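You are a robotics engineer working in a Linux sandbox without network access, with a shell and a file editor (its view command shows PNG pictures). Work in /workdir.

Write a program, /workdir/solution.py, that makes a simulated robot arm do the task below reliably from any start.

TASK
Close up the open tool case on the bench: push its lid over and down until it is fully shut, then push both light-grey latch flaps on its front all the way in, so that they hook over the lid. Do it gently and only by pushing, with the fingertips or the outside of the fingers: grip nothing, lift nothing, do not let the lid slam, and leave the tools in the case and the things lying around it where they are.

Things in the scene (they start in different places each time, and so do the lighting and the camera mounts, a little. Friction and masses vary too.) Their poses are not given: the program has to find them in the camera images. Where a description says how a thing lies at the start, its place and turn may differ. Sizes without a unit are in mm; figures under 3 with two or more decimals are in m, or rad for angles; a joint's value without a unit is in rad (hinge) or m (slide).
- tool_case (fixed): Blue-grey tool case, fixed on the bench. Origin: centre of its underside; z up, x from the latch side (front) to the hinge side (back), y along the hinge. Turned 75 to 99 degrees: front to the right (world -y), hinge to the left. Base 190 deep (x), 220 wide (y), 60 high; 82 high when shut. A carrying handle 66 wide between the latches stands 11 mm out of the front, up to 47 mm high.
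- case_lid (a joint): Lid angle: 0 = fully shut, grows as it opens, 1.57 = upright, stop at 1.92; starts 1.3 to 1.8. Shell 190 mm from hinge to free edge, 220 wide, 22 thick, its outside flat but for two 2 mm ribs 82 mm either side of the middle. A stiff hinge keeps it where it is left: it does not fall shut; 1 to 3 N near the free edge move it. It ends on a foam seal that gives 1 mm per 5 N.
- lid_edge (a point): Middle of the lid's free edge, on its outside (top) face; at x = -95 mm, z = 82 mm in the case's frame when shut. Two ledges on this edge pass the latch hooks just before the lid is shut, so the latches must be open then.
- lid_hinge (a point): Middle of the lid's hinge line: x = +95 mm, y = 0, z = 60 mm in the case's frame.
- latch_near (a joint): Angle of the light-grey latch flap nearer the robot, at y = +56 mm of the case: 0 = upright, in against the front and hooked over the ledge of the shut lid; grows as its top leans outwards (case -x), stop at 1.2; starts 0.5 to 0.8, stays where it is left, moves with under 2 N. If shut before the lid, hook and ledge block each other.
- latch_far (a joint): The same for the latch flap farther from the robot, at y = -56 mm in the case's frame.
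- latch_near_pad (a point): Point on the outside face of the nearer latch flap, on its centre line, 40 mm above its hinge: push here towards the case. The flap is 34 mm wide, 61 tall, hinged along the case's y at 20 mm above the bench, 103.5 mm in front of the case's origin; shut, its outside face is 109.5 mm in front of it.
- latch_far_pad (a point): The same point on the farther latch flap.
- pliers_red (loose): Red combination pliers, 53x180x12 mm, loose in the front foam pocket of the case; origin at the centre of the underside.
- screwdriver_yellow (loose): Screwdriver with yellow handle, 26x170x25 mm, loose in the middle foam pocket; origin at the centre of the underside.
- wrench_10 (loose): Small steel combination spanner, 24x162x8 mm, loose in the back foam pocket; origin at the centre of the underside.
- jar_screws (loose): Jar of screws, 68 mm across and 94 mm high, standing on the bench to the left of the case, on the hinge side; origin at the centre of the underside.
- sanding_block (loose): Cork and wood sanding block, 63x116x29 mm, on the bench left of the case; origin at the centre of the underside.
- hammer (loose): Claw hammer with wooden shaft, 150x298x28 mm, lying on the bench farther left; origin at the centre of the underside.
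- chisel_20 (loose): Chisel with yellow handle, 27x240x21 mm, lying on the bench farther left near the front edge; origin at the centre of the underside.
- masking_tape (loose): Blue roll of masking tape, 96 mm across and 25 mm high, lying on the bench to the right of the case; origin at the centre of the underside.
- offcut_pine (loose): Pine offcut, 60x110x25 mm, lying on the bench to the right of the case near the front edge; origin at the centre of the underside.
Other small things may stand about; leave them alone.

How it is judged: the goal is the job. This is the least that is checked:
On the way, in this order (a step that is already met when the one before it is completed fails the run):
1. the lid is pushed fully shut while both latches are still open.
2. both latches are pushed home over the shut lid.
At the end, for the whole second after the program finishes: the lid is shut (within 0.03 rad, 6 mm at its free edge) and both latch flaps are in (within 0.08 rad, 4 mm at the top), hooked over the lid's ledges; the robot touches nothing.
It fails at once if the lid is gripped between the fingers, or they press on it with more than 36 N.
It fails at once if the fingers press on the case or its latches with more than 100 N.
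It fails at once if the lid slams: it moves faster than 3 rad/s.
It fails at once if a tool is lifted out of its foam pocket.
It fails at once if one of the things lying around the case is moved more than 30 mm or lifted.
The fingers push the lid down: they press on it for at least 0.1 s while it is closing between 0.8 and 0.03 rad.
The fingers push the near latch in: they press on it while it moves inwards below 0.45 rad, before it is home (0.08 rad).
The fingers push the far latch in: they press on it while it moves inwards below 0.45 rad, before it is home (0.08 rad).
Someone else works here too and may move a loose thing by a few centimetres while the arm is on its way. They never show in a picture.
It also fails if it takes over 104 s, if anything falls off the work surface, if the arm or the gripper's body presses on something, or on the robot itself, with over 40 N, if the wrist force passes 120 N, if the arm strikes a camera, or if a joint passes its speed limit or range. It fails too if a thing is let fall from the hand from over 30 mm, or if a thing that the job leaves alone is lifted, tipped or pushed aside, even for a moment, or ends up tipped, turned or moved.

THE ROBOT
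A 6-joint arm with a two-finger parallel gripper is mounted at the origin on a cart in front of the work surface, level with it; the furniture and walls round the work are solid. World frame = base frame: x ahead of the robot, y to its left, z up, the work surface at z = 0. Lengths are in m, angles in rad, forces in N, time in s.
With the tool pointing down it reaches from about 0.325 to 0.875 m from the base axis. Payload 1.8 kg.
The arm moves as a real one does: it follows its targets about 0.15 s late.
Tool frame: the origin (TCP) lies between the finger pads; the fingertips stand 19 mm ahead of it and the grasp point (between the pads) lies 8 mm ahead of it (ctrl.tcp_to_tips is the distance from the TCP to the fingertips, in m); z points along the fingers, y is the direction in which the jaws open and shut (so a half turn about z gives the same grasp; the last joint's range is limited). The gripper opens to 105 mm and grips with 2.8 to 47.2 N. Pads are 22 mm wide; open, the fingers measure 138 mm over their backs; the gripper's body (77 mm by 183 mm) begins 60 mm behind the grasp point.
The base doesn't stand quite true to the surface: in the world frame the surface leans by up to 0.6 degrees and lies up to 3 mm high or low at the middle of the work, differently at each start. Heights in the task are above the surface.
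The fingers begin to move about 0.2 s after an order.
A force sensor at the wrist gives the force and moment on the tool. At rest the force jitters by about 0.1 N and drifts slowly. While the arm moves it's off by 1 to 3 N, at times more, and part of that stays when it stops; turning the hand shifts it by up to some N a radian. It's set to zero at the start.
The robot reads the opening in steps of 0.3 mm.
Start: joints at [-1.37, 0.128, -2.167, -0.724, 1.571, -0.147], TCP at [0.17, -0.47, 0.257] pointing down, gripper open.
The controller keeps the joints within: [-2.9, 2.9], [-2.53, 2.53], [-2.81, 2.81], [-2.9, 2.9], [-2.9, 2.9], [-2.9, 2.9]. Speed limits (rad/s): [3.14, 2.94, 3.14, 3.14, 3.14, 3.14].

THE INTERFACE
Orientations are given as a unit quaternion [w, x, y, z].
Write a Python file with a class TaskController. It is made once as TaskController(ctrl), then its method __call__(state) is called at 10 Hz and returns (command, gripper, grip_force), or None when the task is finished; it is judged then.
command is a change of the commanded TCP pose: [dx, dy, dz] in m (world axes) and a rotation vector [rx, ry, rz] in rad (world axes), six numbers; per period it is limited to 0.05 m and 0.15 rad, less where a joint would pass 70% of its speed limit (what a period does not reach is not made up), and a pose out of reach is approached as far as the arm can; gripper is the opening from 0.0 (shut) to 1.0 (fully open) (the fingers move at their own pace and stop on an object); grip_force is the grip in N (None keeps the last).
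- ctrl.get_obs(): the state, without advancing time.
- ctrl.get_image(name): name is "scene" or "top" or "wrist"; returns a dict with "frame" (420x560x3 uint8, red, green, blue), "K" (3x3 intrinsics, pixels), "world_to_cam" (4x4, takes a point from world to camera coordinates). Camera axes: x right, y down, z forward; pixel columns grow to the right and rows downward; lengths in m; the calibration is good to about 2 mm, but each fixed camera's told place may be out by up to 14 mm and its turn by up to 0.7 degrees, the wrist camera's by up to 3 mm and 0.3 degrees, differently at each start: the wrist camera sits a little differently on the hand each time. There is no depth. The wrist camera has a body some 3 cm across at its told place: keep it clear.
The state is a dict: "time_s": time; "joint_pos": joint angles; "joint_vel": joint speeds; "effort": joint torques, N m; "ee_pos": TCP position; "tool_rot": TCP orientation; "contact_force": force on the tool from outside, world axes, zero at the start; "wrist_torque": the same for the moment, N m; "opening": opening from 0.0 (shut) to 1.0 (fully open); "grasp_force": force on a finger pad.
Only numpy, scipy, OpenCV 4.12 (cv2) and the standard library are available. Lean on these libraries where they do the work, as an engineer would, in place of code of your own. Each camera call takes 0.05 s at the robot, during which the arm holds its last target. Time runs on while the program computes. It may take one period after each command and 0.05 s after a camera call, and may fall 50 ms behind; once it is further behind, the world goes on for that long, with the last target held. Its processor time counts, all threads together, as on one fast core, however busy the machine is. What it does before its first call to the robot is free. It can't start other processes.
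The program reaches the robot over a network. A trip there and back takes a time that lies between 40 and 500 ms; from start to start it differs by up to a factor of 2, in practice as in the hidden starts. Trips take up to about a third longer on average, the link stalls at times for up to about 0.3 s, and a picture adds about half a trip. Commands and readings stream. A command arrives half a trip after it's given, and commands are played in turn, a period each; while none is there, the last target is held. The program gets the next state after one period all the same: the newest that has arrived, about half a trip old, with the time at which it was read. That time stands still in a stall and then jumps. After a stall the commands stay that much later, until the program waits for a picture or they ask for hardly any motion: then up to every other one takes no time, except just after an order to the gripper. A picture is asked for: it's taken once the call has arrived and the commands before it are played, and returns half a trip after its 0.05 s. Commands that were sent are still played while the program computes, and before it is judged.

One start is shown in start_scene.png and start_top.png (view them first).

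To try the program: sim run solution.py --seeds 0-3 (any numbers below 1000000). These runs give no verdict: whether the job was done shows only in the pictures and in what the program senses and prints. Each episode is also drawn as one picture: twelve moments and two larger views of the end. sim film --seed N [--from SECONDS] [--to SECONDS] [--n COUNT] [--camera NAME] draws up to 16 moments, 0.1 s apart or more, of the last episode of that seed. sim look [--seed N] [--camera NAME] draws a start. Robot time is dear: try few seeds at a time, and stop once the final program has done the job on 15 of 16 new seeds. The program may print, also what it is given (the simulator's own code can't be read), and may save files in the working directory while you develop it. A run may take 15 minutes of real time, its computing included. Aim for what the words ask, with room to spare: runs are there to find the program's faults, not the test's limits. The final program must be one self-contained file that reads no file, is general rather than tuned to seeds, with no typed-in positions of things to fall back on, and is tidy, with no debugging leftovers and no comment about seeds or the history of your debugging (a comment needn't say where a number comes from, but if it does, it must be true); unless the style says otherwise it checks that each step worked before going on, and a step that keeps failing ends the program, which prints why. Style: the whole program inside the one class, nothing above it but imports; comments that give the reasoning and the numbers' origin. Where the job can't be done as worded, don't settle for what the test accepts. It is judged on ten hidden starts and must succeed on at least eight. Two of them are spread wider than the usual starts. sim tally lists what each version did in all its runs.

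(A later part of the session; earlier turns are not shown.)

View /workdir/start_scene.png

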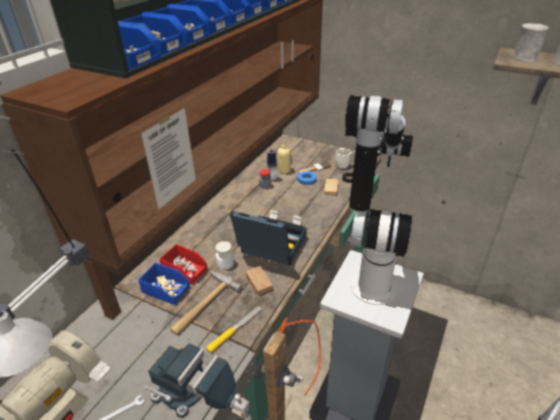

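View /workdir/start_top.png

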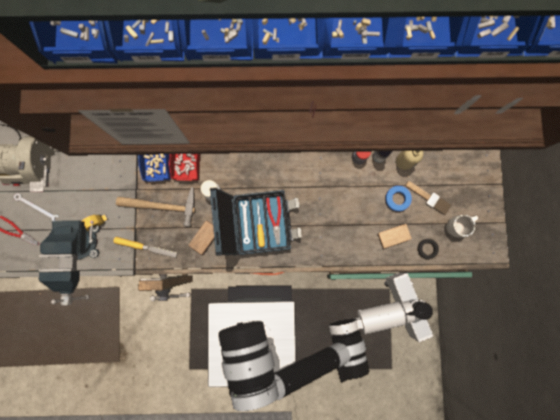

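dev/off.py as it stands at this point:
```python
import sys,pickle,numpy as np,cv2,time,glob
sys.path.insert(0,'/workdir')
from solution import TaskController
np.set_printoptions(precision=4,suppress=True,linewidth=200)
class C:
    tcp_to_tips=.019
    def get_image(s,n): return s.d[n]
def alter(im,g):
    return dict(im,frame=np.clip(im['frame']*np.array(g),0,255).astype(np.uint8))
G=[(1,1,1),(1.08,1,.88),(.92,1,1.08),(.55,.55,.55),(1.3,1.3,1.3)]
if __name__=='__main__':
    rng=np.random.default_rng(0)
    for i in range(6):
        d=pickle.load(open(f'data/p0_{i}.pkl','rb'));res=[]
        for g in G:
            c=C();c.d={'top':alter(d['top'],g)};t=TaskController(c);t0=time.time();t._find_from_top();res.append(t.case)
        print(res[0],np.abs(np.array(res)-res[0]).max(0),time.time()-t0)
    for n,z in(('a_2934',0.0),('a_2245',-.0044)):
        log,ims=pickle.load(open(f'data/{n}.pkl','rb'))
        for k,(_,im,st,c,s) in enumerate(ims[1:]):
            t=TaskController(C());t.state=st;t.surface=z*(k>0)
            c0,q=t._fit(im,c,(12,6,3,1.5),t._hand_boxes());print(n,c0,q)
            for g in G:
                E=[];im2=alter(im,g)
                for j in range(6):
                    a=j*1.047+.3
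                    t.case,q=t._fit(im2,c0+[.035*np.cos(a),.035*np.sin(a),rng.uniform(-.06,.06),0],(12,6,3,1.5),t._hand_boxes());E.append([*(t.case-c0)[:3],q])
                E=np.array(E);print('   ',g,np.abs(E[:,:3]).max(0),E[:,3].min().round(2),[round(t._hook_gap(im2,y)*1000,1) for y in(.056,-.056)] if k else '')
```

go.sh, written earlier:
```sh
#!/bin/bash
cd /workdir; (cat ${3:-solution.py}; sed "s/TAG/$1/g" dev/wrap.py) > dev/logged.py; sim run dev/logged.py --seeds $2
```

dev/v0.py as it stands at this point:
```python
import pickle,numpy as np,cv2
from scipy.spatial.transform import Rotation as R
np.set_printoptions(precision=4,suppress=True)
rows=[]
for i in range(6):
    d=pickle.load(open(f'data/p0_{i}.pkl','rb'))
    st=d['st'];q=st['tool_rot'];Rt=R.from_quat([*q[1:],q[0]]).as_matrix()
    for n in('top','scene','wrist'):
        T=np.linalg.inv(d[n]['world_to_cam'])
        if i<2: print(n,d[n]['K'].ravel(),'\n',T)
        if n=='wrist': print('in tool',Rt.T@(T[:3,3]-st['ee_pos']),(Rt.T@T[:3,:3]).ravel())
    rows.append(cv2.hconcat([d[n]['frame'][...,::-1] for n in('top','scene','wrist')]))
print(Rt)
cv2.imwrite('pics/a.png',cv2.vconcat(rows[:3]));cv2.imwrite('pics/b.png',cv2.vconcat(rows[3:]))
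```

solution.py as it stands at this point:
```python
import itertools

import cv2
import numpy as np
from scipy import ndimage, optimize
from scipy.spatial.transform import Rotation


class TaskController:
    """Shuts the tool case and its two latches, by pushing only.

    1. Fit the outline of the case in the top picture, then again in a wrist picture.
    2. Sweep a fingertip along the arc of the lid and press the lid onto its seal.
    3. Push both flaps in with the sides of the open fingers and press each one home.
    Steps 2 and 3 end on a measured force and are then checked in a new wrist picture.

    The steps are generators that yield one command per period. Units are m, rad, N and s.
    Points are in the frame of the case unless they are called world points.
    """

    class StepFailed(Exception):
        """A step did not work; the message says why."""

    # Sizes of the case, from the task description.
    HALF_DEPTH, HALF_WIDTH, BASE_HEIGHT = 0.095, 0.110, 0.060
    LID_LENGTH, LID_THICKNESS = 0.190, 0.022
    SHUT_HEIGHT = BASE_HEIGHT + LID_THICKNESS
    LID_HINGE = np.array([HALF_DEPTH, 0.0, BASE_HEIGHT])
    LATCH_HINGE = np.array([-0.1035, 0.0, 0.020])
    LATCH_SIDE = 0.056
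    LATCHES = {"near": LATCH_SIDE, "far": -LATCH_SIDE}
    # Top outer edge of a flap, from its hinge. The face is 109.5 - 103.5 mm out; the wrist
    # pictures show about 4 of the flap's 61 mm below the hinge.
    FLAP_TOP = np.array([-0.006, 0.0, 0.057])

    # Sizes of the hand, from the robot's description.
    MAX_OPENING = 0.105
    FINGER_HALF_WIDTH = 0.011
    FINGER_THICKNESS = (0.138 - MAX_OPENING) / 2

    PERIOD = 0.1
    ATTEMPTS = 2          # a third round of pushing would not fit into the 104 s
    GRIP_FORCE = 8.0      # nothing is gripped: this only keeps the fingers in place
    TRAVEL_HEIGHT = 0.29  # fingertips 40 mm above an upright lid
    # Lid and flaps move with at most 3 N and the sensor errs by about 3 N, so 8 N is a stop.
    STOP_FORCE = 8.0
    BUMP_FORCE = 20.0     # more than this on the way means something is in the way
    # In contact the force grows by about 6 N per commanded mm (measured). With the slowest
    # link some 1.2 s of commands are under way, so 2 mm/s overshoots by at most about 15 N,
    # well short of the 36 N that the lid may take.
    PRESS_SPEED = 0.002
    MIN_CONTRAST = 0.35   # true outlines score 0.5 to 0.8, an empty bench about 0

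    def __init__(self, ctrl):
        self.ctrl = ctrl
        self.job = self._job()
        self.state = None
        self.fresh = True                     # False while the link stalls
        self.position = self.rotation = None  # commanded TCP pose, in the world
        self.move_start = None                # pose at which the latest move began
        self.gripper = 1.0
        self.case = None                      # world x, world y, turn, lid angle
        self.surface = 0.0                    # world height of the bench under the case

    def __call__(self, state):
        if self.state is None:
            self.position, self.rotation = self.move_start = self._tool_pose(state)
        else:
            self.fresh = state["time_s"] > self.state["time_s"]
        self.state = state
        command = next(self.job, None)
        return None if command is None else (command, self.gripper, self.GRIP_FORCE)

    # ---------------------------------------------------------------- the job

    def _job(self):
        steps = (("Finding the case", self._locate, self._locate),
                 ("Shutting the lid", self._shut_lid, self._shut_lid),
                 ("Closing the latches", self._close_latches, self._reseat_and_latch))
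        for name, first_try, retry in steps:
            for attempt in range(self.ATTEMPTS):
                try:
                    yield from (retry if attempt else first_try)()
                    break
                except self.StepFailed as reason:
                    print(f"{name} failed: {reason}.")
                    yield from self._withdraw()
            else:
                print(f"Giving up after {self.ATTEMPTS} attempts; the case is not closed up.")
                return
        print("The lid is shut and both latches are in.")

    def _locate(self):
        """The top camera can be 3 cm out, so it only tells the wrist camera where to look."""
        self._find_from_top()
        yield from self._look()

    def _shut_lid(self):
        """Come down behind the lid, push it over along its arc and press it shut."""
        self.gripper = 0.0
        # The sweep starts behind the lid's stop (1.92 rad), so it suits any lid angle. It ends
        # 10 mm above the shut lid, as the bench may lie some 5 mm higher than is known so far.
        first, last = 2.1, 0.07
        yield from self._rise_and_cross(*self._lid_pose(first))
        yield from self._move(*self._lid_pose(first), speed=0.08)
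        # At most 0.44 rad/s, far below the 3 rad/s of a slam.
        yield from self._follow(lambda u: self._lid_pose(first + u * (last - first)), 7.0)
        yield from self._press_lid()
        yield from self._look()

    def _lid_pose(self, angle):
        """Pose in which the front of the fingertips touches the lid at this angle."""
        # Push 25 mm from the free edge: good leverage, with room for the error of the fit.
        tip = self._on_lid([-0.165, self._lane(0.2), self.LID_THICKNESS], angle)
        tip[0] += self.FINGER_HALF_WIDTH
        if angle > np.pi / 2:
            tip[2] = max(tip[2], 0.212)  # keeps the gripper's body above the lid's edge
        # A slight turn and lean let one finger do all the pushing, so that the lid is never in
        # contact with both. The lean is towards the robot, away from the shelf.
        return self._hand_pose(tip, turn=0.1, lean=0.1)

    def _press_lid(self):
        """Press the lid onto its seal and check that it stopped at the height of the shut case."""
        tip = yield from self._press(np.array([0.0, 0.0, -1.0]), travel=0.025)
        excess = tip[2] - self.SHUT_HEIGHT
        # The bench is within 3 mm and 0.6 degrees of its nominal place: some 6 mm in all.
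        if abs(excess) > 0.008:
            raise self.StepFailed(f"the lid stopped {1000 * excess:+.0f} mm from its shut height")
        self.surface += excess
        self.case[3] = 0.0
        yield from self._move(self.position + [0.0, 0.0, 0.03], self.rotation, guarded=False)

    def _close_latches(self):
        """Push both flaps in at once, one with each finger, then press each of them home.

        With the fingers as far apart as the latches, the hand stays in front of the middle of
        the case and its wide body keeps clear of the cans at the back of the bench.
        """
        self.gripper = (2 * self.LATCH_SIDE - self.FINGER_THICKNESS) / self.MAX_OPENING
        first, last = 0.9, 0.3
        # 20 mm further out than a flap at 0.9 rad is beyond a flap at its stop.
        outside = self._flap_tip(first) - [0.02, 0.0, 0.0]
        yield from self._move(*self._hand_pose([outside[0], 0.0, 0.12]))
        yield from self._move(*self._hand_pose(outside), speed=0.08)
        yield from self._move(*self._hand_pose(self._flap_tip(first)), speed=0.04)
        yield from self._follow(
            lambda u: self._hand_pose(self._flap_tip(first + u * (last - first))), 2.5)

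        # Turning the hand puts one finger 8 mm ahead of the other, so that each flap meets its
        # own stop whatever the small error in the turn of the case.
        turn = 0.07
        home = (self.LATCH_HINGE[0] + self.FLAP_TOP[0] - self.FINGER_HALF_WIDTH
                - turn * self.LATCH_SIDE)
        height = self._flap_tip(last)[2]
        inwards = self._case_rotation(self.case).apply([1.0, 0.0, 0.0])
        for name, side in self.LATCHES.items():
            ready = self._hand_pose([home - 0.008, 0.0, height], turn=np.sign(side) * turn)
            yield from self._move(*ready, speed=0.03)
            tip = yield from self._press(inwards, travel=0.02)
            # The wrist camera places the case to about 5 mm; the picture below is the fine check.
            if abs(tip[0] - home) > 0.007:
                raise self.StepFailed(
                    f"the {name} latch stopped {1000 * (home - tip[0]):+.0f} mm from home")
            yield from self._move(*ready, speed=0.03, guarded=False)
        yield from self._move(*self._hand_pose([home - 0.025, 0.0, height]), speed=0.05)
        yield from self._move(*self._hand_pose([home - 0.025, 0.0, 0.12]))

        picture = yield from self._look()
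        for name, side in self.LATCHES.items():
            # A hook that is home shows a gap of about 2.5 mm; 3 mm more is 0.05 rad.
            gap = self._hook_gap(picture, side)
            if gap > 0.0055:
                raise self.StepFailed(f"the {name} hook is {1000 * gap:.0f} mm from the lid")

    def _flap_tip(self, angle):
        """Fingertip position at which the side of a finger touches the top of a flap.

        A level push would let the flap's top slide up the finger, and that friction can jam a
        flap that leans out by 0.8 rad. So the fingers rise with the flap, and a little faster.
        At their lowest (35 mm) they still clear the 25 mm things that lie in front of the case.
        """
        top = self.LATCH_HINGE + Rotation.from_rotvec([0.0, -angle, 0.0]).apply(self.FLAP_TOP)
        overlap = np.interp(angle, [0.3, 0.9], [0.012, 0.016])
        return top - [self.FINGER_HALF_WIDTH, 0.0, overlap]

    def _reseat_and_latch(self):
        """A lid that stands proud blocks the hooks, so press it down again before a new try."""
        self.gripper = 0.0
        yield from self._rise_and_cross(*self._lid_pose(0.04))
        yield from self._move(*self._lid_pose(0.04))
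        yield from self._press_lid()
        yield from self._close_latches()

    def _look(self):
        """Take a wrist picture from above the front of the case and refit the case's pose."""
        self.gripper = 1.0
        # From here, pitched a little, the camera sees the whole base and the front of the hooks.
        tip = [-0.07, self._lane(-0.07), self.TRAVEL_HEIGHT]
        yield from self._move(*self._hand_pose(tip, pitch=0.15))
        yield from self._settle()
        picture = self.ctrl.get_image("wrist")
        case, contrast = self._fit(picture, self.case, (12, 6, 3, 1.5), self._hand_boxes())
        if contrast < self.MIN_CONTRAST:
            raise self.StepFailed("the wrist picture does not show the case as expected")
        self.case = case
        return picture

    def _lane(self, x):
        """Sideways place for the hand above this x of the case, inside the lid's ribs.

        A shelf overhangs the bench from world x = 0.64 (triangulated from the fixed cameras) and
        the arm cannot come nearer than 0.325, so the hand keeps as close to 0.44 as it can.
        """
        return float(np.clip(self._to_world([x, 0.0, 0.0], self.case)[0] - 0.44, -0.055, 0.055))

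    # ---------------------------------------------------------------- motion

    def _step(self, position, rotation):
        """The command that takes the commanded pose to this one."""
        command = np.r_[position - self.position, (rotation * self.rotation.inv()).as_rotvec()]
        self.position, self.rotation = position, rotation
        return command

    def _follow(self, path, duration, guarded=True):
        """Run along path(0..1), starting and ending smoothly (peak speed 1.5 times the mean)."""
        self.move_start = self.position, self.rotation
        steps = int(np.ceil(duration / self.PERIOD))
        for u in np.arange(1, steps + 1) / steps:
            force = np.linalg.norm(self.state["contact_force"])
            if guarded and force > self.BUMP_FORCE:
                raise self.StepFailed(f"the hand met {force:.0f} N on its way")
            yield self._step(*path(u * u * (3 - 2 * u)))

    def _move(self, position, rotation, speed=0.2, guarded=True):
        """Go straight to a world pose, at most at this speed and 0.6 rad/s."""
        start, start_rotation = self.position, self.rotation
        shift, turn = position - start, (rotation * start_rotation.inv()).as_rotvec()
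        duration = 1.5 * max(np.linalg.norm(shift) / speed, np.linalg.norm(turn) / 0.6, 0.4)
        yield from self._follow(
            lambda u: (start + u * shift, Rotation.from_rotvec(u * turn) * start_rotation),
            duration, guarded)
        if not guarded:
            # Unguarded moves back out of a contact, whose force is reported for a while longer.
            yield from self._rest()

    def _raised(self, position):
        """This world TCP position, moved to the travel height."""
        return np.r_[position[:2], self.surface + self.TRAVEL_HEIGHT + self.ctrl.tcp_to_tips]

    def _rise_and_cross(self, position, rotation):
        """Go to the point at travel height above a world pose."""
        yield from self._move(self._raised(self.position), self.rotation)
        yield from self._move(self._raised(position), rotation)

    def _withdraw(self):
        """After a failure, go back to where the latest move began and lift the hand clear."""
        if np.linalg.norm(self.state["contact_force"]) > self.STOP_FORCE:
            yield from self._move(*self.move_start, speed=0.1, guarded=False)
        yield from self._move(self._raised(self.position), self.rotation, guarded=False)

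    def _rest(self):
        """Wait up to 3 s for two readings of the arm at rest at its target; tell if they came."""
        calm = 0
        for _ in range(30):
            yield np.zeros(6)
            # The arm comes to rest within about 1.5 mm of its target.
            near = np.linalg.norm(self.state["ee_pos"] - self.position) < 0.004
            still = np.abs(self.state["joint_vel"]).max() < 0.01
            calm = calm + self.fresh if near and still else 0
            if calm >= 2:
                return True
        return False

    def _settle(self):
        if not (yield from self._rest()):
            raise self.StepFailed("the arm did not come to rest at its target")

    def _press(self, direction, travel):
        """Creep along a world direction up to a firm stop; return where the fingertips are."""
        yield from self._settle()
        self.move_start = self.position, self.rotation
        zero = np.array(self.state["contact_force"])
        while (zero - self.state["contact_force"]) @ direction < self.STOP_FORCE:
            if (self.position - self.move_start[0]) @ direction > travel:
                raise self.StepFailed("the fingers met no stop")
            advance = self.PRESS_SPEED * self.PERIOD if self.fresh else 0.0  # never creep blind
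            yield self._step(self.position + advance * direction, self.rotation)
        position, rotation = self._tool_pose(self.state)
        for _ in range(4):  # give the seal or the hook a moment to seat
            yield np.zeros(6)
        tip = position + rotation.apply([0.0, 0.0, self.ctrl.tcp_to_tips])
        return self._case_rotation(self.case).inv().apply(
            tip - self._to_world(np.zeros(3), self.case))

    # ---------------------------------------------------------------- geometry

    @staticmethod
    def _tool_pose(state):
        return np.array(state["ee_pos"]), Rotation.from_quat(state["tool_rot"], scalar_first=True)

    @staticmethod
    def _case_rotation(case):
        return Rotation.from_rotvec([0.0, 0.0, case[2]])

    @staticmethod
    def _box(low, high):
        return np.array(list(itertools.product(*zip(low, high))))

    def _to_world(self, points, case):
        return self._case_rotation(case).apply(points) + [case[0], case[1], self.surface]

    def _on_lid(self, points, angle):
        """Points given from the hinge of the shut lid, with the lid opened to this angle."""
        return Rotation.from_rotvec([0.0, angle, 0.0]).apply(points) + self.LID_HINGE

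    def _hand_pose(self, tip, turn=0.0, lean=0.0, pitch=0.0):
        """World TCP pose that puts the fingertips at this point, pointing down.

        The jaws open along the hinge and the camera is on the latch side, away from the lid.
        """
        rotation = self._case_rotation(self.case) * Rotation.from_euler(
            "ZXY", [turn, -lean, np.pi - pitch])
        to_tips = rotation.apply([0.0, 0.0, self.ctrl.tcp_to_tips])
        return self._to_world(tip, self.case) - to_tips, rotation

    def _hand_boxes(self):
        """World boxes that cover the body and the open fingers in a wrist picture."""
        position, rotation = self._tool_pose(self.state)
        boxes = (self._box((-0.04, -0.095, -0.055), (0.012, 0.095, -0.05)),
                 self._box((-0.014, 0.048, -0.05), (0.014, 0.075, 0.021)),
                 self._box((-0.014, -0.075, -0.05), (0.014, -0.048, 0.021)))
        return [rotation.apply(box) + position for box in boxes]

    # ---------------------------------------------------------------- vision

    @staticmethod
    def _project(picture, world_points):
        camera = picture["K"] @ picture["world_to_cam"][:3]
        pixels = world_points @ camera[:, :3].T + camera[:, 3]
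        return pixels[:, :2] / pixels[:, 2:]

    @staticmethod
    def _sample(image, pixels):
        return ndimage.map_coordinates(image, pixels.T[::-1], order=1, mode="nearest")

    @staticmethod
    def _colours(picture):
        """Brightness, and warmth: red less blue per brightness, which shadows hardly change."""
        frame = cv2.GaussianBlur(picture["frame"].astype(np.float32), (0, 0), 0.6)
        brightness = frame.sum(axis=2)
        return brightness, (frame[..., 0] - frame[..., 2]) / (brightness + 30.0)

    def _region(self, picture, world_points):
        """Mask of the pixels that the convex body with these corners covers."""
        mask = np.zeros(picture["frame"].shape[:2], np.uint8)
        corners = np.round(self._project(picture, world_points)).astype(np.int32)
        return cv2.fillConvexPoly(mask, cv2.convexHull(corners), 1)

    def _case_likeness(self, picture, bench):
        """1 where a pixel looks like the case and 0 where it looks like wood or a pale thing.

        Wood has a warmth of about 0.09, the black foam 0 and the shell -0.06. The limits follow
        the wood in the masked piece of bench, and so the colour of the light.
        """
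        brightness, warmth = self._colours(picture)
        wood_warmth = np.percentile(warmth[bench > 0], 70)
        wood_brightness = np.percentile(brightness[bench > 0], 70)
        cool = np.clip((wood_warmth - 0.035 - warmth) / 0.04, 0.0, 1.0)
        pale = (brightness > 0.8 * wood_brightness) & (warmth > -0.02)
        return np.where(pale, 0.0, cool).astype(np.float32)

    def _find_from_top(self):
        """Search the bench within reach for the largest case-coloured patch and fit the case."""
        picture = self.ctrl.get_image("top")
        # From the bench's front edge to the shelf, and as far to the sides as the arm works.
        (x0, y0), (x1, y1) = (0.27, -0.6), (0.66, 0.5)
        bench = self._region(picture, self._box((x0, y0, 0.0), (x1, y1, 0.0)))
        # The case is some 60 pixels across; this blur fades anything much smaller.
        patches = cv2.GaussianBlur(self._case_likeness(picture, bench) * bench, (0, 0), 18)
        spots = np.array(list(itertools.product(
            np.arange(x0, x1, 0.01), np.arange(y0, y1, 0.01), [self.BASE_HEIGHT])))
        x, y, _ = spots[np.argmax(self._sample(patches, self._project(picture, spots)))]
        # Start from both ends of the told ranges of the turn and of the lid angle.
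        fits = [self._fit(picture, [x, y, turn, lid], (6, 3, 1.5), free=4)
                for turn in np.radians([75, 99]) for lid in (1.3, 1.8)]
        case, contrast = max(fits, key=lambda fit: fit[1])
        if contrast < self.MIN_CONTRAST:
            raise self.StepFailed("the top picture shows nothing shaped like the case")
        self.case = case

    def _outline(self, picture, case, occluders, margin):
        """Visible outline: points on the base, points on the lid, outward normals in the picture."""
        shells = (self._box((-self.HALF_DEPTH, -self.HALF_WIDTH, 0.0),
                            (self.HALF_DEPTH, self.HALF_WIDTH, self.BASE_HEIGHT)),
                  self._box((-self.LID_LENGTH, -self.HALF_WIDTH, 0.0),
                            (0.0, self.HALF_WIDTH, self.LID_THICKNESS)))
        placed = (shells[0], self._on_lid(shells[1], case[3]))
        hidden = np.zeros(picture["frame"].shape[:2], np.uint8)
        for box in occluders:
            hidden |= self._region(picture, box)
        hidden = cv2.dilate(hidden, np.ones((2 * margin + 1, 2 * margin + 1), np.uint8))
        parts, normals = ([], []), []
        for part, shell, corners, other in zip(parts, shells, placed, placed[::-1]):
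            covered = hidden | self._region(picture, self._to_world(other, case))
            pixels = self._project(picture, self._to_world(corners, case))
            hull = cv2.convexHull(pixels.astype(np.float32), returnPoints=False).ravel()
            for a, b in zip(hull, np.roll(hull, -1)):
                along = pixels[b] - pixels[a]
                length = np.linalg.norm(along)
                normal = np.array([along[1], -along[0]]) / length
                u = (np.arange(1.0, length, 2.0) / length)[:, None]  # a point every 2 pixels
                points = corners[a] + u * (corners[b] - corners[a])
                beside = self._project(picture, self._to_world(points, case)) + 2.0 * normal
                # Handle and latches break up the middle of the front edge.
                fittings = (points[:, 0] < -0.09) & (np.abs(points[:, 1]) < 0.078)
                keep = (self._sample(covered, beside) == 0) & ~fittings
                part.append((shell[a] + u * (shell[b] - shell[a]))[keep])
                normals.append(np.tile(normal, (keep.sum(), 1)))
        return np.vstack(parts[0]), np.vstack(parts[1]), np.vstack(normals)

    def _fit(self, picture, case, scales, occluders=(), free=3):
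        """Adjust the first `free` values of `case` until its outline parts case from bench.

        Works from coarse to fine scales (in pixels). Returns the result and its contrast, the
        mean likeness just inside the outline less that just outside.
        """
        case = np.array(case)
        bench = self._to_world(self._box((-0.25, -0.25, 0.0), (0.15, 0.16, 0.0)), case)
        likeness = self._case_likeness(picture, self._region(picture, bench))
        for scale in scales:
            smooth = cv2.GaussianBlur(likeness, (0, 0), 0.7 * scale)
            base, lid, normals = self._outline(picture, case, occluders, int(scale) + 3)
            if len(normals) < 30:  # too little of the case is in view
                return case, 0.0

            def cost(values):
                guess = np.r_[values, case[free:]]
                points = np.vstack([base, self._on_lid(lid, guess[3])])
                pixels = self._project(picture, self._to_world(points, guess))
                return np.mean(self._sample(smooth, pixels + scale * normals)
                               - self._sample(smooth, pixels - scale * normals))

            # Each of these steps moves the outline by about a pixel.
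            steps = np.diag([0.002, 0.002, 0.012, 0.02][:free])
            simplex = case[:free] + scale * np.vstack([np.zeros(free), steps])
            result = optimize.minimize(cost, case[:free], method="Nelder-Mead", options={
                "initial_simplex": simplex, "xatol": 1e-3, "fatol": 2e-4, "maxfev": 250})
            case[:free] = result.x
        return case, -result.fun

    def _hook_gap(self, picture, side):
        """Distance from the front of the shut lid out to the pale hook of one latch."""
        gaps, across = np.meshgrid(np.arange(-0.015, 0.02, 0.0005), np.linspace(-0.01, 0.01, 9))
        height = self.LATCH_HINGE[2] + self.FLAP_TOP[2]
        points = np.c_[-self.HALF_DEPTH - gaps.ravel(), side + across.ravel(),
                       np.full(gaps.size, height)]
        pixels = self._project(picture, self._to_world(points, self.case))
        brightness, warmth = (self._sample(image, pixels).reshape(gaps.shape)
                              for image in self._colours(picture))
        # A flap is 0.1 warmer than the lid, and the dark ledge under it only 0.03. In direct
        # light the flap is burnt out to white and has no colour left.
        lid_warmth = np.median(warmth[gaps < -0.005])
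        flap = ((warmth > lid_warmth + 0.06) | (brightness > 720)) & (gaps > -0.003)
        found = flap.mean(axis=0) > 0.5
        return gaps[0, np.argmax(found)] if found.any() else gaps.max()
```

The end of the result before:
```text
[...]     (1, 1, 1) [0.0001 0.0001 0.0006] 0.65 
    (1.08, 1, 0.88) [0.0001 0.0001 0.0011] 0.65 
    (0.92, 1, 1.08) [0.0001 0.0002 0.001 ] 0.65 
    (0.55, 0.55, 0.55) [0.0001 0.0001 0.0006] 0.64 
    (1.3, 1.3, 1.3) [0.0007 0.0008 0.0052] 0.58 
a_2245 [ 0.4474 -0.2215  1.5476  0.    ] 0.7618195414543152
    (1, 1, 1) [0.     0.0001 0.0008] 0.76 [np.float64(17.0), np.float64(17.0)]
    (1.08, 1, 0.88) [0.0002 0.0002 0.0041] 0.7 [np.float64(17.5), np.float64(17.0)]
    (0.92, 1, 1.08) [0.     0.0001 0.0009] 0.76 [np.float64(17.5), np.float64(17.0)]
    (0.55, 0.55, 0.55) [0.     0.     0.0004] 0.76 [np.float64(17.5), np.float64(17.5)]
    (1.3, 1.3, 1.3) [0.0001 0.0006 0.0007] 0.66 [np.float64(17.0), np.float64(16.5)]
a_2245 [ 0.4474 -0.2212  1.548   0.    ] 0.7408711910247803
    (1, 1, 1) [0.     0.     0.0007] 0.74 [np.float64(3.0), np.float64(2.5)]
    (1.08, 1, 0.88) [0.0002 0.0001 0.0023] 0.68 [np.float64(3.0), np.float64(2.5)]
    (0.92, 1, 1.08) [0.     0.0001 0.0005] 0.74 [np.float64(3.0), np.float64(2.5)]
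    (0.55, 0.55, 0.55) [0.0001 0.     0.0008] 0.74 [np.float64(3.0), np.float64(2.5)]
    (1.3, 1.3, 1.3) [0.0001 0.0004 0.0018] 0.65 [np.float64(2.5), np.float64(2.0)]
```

```bash
cd /workdir; python3 - <<'E'
s=open('solution.py').read()
s=s.replace("turn=np.sign(side) * turn","turn=-np.sign(side) * turn")
s=s.replace("""        # light the flap is burnt out to white and has no colour left.
""","""        # light the flap burns out towards white and so loses some of that warmth.
""")
s=s.replace("""        flap = ((warmth > lid_warmth + 0.06) | (brightness > 720)) & (gaps > -0.003)
""","""        flap = (warmth > lid_warmth + np.where(brightness > 650, 0.03, 0.06)) & (gaps > -0.003)
""")
s=s.replace("""> self.STOP_FORCE:
            yield from self._move(*self.move_start""","""> self.STOP_FORCE / 2:
            yield from self._move(*self.move_start""")
open('solution.py','w').write(s)
w=open('dev/wrap.py').read()
w+='''    def _press(s,d,travel):
        t=yield from super()._press(d,travel); print('press',round(s.state['time_s'],1),(t*1000).round(1)); return t
    def _fit(s,*a,**k):
        r=super()._fit(*a,**k)
        if 'free' not in k: print('fit',r[0].round(4),round(r[1],2))
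        return r
    def _hook_gap(s,*a):
        r=super()._hook_gap(*a); print('gap',round(r*1000,1)); return r
'''
open('dev/wrap.py','w').write(w)
E
dev/go.sh b 10-13
cat > dev/sum.py <<'E'
import sys,pickle,glob,numpy as np,cv2
from scipy.spatial.transform import Rotation as R
import matplotlib; matplotlib.use('Agg'); import matplotlib.pyplot as plt
F=sorted(glob.glob(f'data/{sys.argv[1]}_*.pkl'))
fig,ax=plt.subplots(len(F),1,figsize=(16,2.6*len(F)),squeeze=False)
for a,f in zip(ax[:,0],F):
    log,ims=pickle.load(open(f,'rb'));c=log[-1][2];r=R.from_rotvec([0,0,-c[2]])
    t=[l[0]['time_s'] for l in log]
    a.plot(t,r.apply([l[0]['contact_force'] for l in log]));a.plot(t,[l[0]['ee_pos'][2]*50 for l in log],'k');a.set_title(f);a.grid()
plt.tight_layout();plt.savefig('pics/a.png',dpi=100)
E
python3 dev/sum.py b
```

```text
seed 10: ran (56.4 s, 0.11 s of it while the program computed)
  peaks (forces smoothed over 0.04 s; joint_speed as a share of its limit): {'wrist_N': 15.95, 'joint_speed': 0.35}
  printed:
    fit [ 0.4316 -0.1708  1.5629  1.7024] 0.71
    press 22.6 [-57.8  -7.1  83.4]
    fit [ 0.4318 -0.1733  1.5632  0.    ] 0.61
    press 39.7 [-1.253e+02 -1.000e-01  6.190e+01]
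    press 48.9 [-1.243e+02 -1.000e-01  6.200e+01]
    fit [ 0.4318 -0.1741  1.563   0.    ] 0.58
    gap 1.0
    gap 0.0
    The lid is shut and both latches are in.
    log b_1741
seed 11: ran (58.98 s, 0.16 s of it while the program computed)
  peaks (forces smoothed over 0.04 s; joint_speed as a share of its limit): {'wrist_N': 16.61, 'joint_speed': 0.37}
  printed:
    fit [ 0.4639 -0.1203  1.3191  1.6192] 0.62
    press 25.2 [-57.6  54.9  79.3]
    fit [ 0.4633 -0.1226  1.3183  0.    ] 0.63
    press 42.6 [-125.4   -0.3   61.7]
    press 51.7 [-124.    -0.3   61.7]
    fit [ 0.4633 -0.1224  1.3246  0.    ] 0.61
    gap 0.0
    gap 0.0
    The lid is shut and both latches are in.
    log b_1224
seed 12: ran (60.23 s, 0.11 s of it while the program computed)
  peaks (forces smoothed over 0.04 s; joint_speed as a share of its limit): {'wrist_N': 20.32, 'joint_speed': 0.38}
  printed:
    fit [ 0.493  -0.0812  1.5252  1.5274] 0.78
    press 23.7 [-57.9  54.6  83.3]
    fit [ 0.4926 -0.082   1.5295  0.    ] 0.73
    press 42.6 [-122.9    0.    61.8]
    press 52.4 [-122.6   -0.    61.9]
    fit [ 0.4926 -0.0824  1.5301  0.    ] 0.69
    gap 1.0
    gap 1.0
    The lid is shut and both latches are in.
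    log b_824
seed 13: ran (59.88 s, 0.12 s of it while the program computed)
  peaks (forces smoothed over 0.04 s; joint_speed as a share of its limit): {'wrist_N': 16.79, 'joint_speed': 0.36}
  printed:
    fit [ 0.4588 -0.2155  1.411   1.5524] 0.68
    press 23.3 [-57.7  50.5  82.2]
    fit [ 0.4586 -0.218   1.4166  0.    ] 0.65
    press 42.2 [-123.    -0.    61.7]
    press 52.3 [-122.3   -0.    61.7]
    fit [ 0.4586 -0.2187  1.414   0.    ] 0.61
    gap 1.0
    gap 1.0
    The lid is shut and both latches are in.
    log b_2187
seed 10 drawn, picture: /workdir/pics/film_15_10.png
seed 11 drawn, picture: /workdir/pics/film_15_11.png
seed 12 drawn, picture: /workdir/pics/film_15_12.png
seed 13 drawn, picture: /workdir/pics/film_15_13.png
4 run
Traceback (most recent call last):
  File "/workdir/dev/sum.py", line 3, in <module>
    import matplotlib; matplotlib.use('Agg'); import matplotlib.pyplot as plt
    ^^^^^^^^^^^^^^^^^
ModuleNotFoundError: No module named 'matplotlib'
```

```bash
cd /workdir; cat > dev/sum.py <<'E'
import sys,pickle,glob,numpy as np,cv2
sys.path.insert(0,'/workdir');sys.path.insert(0,'/workdir/dev')
from off import *
from scipy.spatial.transform import Rotation as R
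F=sorted(glob.glob(f'data/{sys.argv[1]}_*.pkl'));P=[];V=[]
for f in F:
    log,ims=pickle.load(open(f,'rb'));c=log[-1][2];r=R.from_rotvec([0,0,-c[2]])
    t=np.array([l[0]['time_s'] for l in log]);v=np.full((200,1400,3),255,np.uint8)
    for k in range(-15,21,5): cv2.line(v,(0,110-5*k),(1400,110-5*k),(220,220,220))
    for k in range(0,70,5): cv2.putText(v,str(k),(k*20,198),0,.4,(0,0,0))
    Y=np.c_[r.apply([l[0]['contact_force'] for l in log]),[l[0]['ee_pos'][2]*50 for l in log]]
    for y,col in zip(Y.T,[(0,0,255),(0,160,0),(255,0,0),(0,0,0)]): cv2.polylines(v,[np.c_[t*20,110-5*y].astype(np.int32)],False,col)
    cv2.putText(v,f,(5,15),0,.5,(0,0,0));P.append(v)
    T=TaskController(C());T.surface=log[-1][3];im=ims[-1][1];k=4
    w=cv2.resize(im['frame'][...,::-1],None,fx=k,fy=k,interpolation=cv2.INTER_CUBIC)
    for y in(-.08,-.03,.03,.08):
        p=T._project(im,T._to_world(np.array([[-.095,y,.082]]),c))[0];cv2.circle(w,tuple(int(x) for x in p*k+1.5),2,(0,0,255),-1)
    p=(T._project(im,T._to_world(np.array([[-.1,0,.07]]),c))[0]*k).astype(int)
    w=w[p[1]-110:p[1]+90,p[0]-450:p[0]+450].copy();cv2.putText(w,f,(5,15),0,.5,(0,0,255));V.append(w)
cv2.imwrite('pics/a.png',cv2.vconcat(P[:8]))
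if len(P)>8: cv2.imwrite('pics/c.png',cv2.vconcat(P[8:]))
if len(V)%2: V.append(V[0]*0)
cv2.imwrite('pics/b.png',cv2.hconcat([cv2.vconcat(V[::2]),cv2.vconcat(V[1::2])]))
E
python3 dev/sum.py b
```

View /workdir/pics/a.png

View /workdir/pics/b.png

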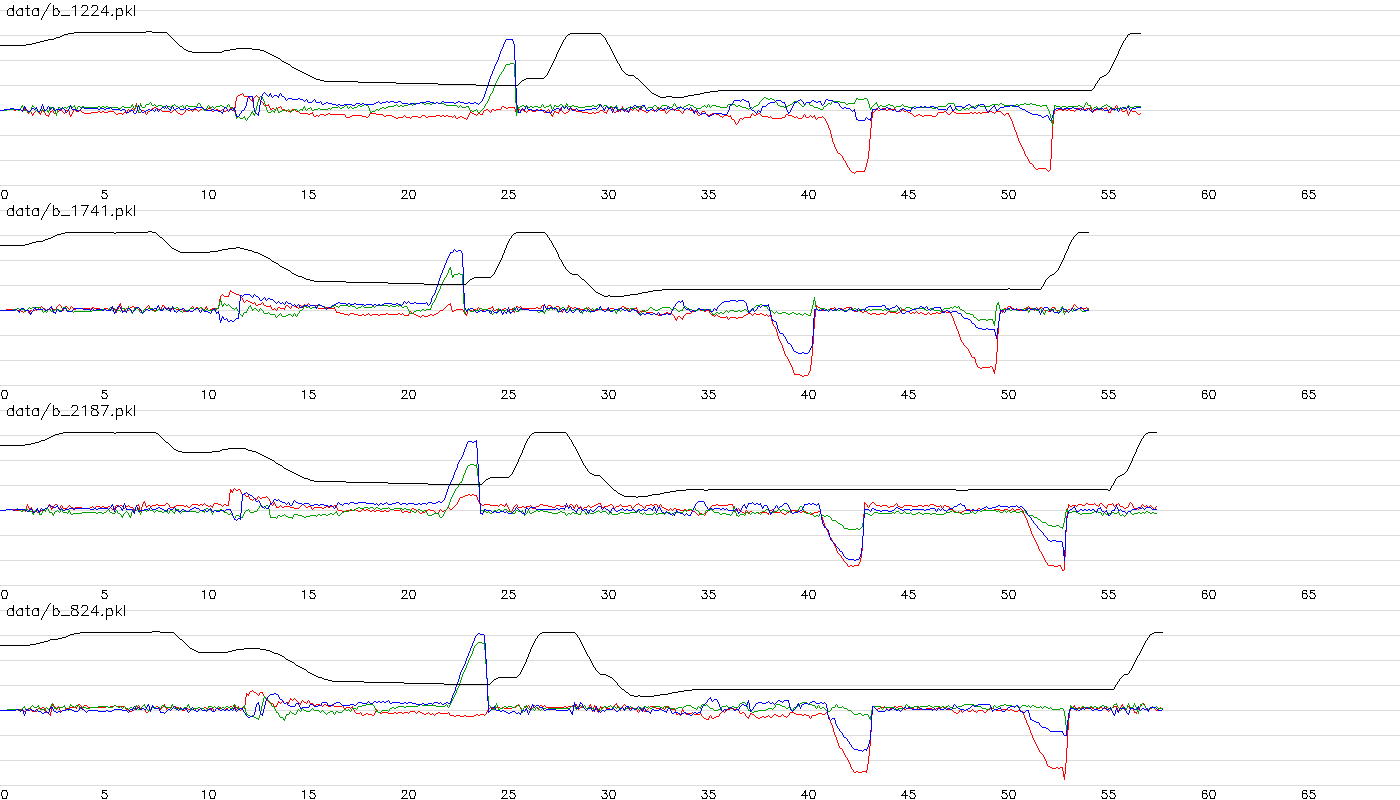

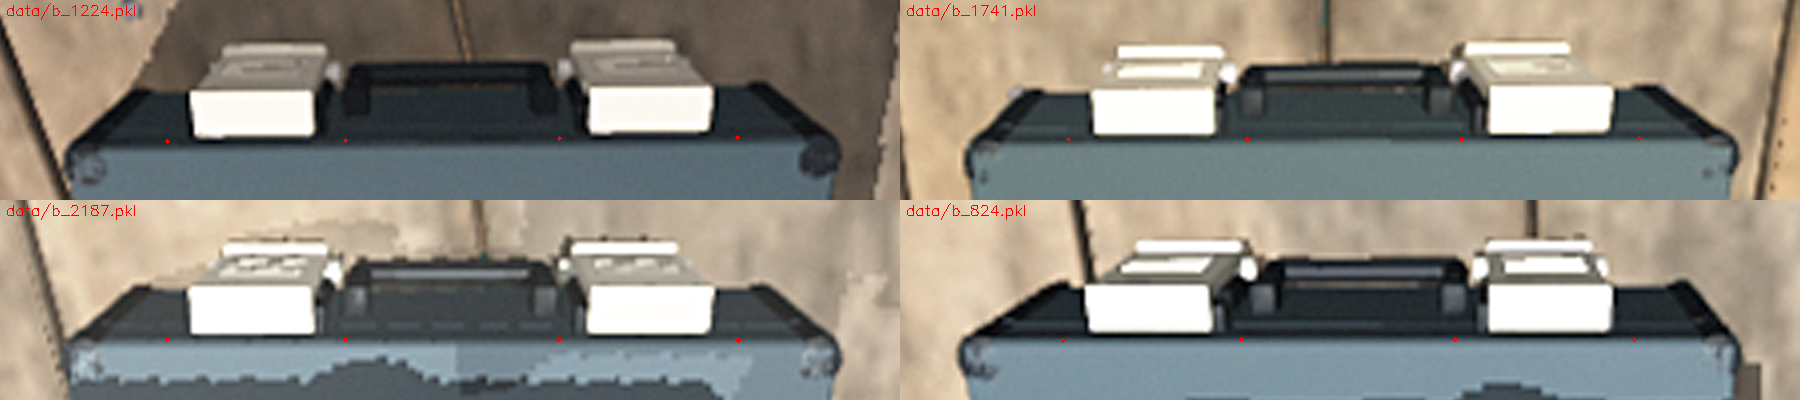

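```bash
cd /workdir; python3 - <<'E'
s=open('solution.py').read()
def rep(a,b):
    global s
    assert s.count(a)==1,a
    s=s.replace(a,b)
a=s.index("    # In contact the force grows");b=s.index("    MIN_CONTRAST")
s=s[:a]+"""    # On the seal the force grows by up to 10 N per commanded mm (measured), and the slowest link
    # has some 1.2 s of commands under way. So 1.5 mm/s ends at 26 N at worst, of 36 N allowed.
    LID_PRESS_SPEED = 0.0015
    LATCH_PRESS_SPEED = 0.0025  # the latches may take 100 N
"""+s[b:]
rep("""    ATTEMPTS = 2          # a third round of pushing would not fit into the 104 s
""","""    ATTEMPTS = 2          # a third round of pushing would not fit into the 104 s
    DEADLINE = 93.0       # leaves time to withdraw the hand within the 104 s
""")
rep("# 10 mm above the shut lid,","# 8 mm above the shut lid,")
rep("first, last = 2.1, 0.07","first, last = 2.1, 0.06")
rep("np.array([0.0, 0.0, -1.0]), travel=0.025)","np.array([0.0, 0.0, -1.0]), self.LID_PRESS_SPEED)")
rep("self._press(inwards, travel=0.02)","self._press(inwards, self.LATCH_PRESS_SPEED)")
rep("def _press(self, direction, travel):","def _press(self, direction, speed):")
rep("""        while (zero - self.state["contact_force"]) @ direction < self.STOP_FORCE:
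            if (self.position - self.move_start[0]) @ direction > travel:
                raise self.StepFailed("the fingers met no stop")
            advance = self.PRESS_SPEED * self.PERIOD if self.fresh else 0.0  # never creep blind
""","""        while np.linalg.norm(self.state["contact_force"] - zero) < self.STOP_FORCE:
            self._check_time()
            # Every press starts within about 8 mm of where its stop should be.
            if (self.position - self.move_start[0]) @ direction > 0.02:
                raise self.StepFailed("the fingers met no stop")
            advance = speed * self.PERIOD if self.fresh else 0.0  # never creep blind
""")
rep("""            force = np.linalg.norm(self.state["contact_force"])
            if guarded and force > self.BUMP_FORCE:
                raise self.StepFailed(f"the hand met {force:.0f} N on its way")
""","""            if guarded:
                self._check_time()
                force = np.linalg.norm(self.state["contact_force"])
                if force > self.BUMP_FORCE:
                    raise self.StepFailed(f"the hand met {force:.0f} N on its way")
""")
rep("""    def _follow(self""","""    def _check_time(self):
        if self.state["time_s"] > self.DEADLINE:
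            raise self.StepFailed("time is running out")

    def _follow(self""")
rep("""            # A hook that is home shows a gap of about 2.5 mm; 3 mm more is 0.05 rad.
""","""            # A hook that is home shows a gap of 0 to 3 mm, depending on glare; 0.08 rad adds 4.5.
""")
rep("gap > 0.0055","gap > 0.0042")
rep("the case is not closed up.","the job could not be finished.")
open('solution.py','w').write(s)
open('dev/sab.py','w').write(s+'''
_B0=TaskController
class TaskController(_B0):
    n=0
    def _press(s,d,v):
        s.n+=1
        if s.n==3:
            yield from s._move(s.position+.002*d,s.rotation); yield from s._settle()
            return np.array([-.1244,0,.06])
        return (yield from super()._press(d,v))
''')
E
dev/go.sh s 14 dev/sab.py
python3 - <<'E'
import pickle,cv2,numpy as np
log,ims=pickle.load(open('data/a_2934.pkl','rb'))
for k in(1,3):
    im=ims[k][1];f=im['frame'].astype(int);m=((f[...,0]>200)&(f[...,1]<140)&(f[...,2]<140)).astype(np.uint8);m[:,170:]=0;m[300:]=0
    c=max(cv2.findContours(m,0,1)[0],key=cv2.contourArea)[:,0]
    T=np.linalg.inv(im['world_to_cam']);r=np.c_[c,np.ones(len(c))]@np.linalg.inv(im['K']).T@T[:3,:3].T
    for z in(.10,.113,.125):
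        P=T[:3,3]+r*((z-T[2,3])/r[:,2:]);print(z,P.min(0).round(3),P.max(0).round(3))
E
```

```text
seed 14: ran (90.59 s, 0.1 s of it while the program computed)
  peaks (forces smoothed over 0.04 s; joint_speed as a share of its limit): {'wrist_N': 17.18, 'joint_speed': 0.32}
  printed:
    fit [ 0.521  -0.2034  1.6589  1.4297] 0.71
    press 24.2 [-58.1  54.9  82.9]
    fit [ 0.521  -0.2055  1.6652  0.    ] 0.64
    press 41.3 [-124.1    0.    61.8]
    press 44.5 [-124.4    0.    60. ]
    fit [ 0.5211 -0.2062  1.6632  0.    ] 0.6
    gap 1.5
    gap 7.5
    Closing the latches failed: the far hook is 8 mm from the lid.
    press 60.9 [-58.4  54.9  82.2]
    press 75.0 [-1.235e+02 -1.000e-01  6.200e+01]
    press 83.0 [-1.238e+02  1.000e-01  6.170e+01]
    fit [ 0.5211 -0.2068  1.6616  0.    ] 0.59
    gap -0.5
    gap -0.5
    The lid is shut and both latches are in.
    log s_2068
seed 14 drawn, picture: /workdir/pics/film_16_14.png
1 run
0.1 [ 0.661 -0.452  0.1  ] [ 0.712 -0.401  0.1  ]
0.113 [ 0.651 -0.453  0.113] [ 0.701 -0.403  0.113]
0.125 [ 0.643 -0.453  0.125] [ 0.691 -0.406  0.125]
0.1 [ 0.661 -0.452  0.1  ] [ 0.713 -0.401  0.1  ]
0.113 [ 0.652 -0.452  0.113] [ 0.702 -0.403  0.113]
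0.125 [ 0.644 -0.453  0.125] [ 0.691 -0.406  0.125]
```

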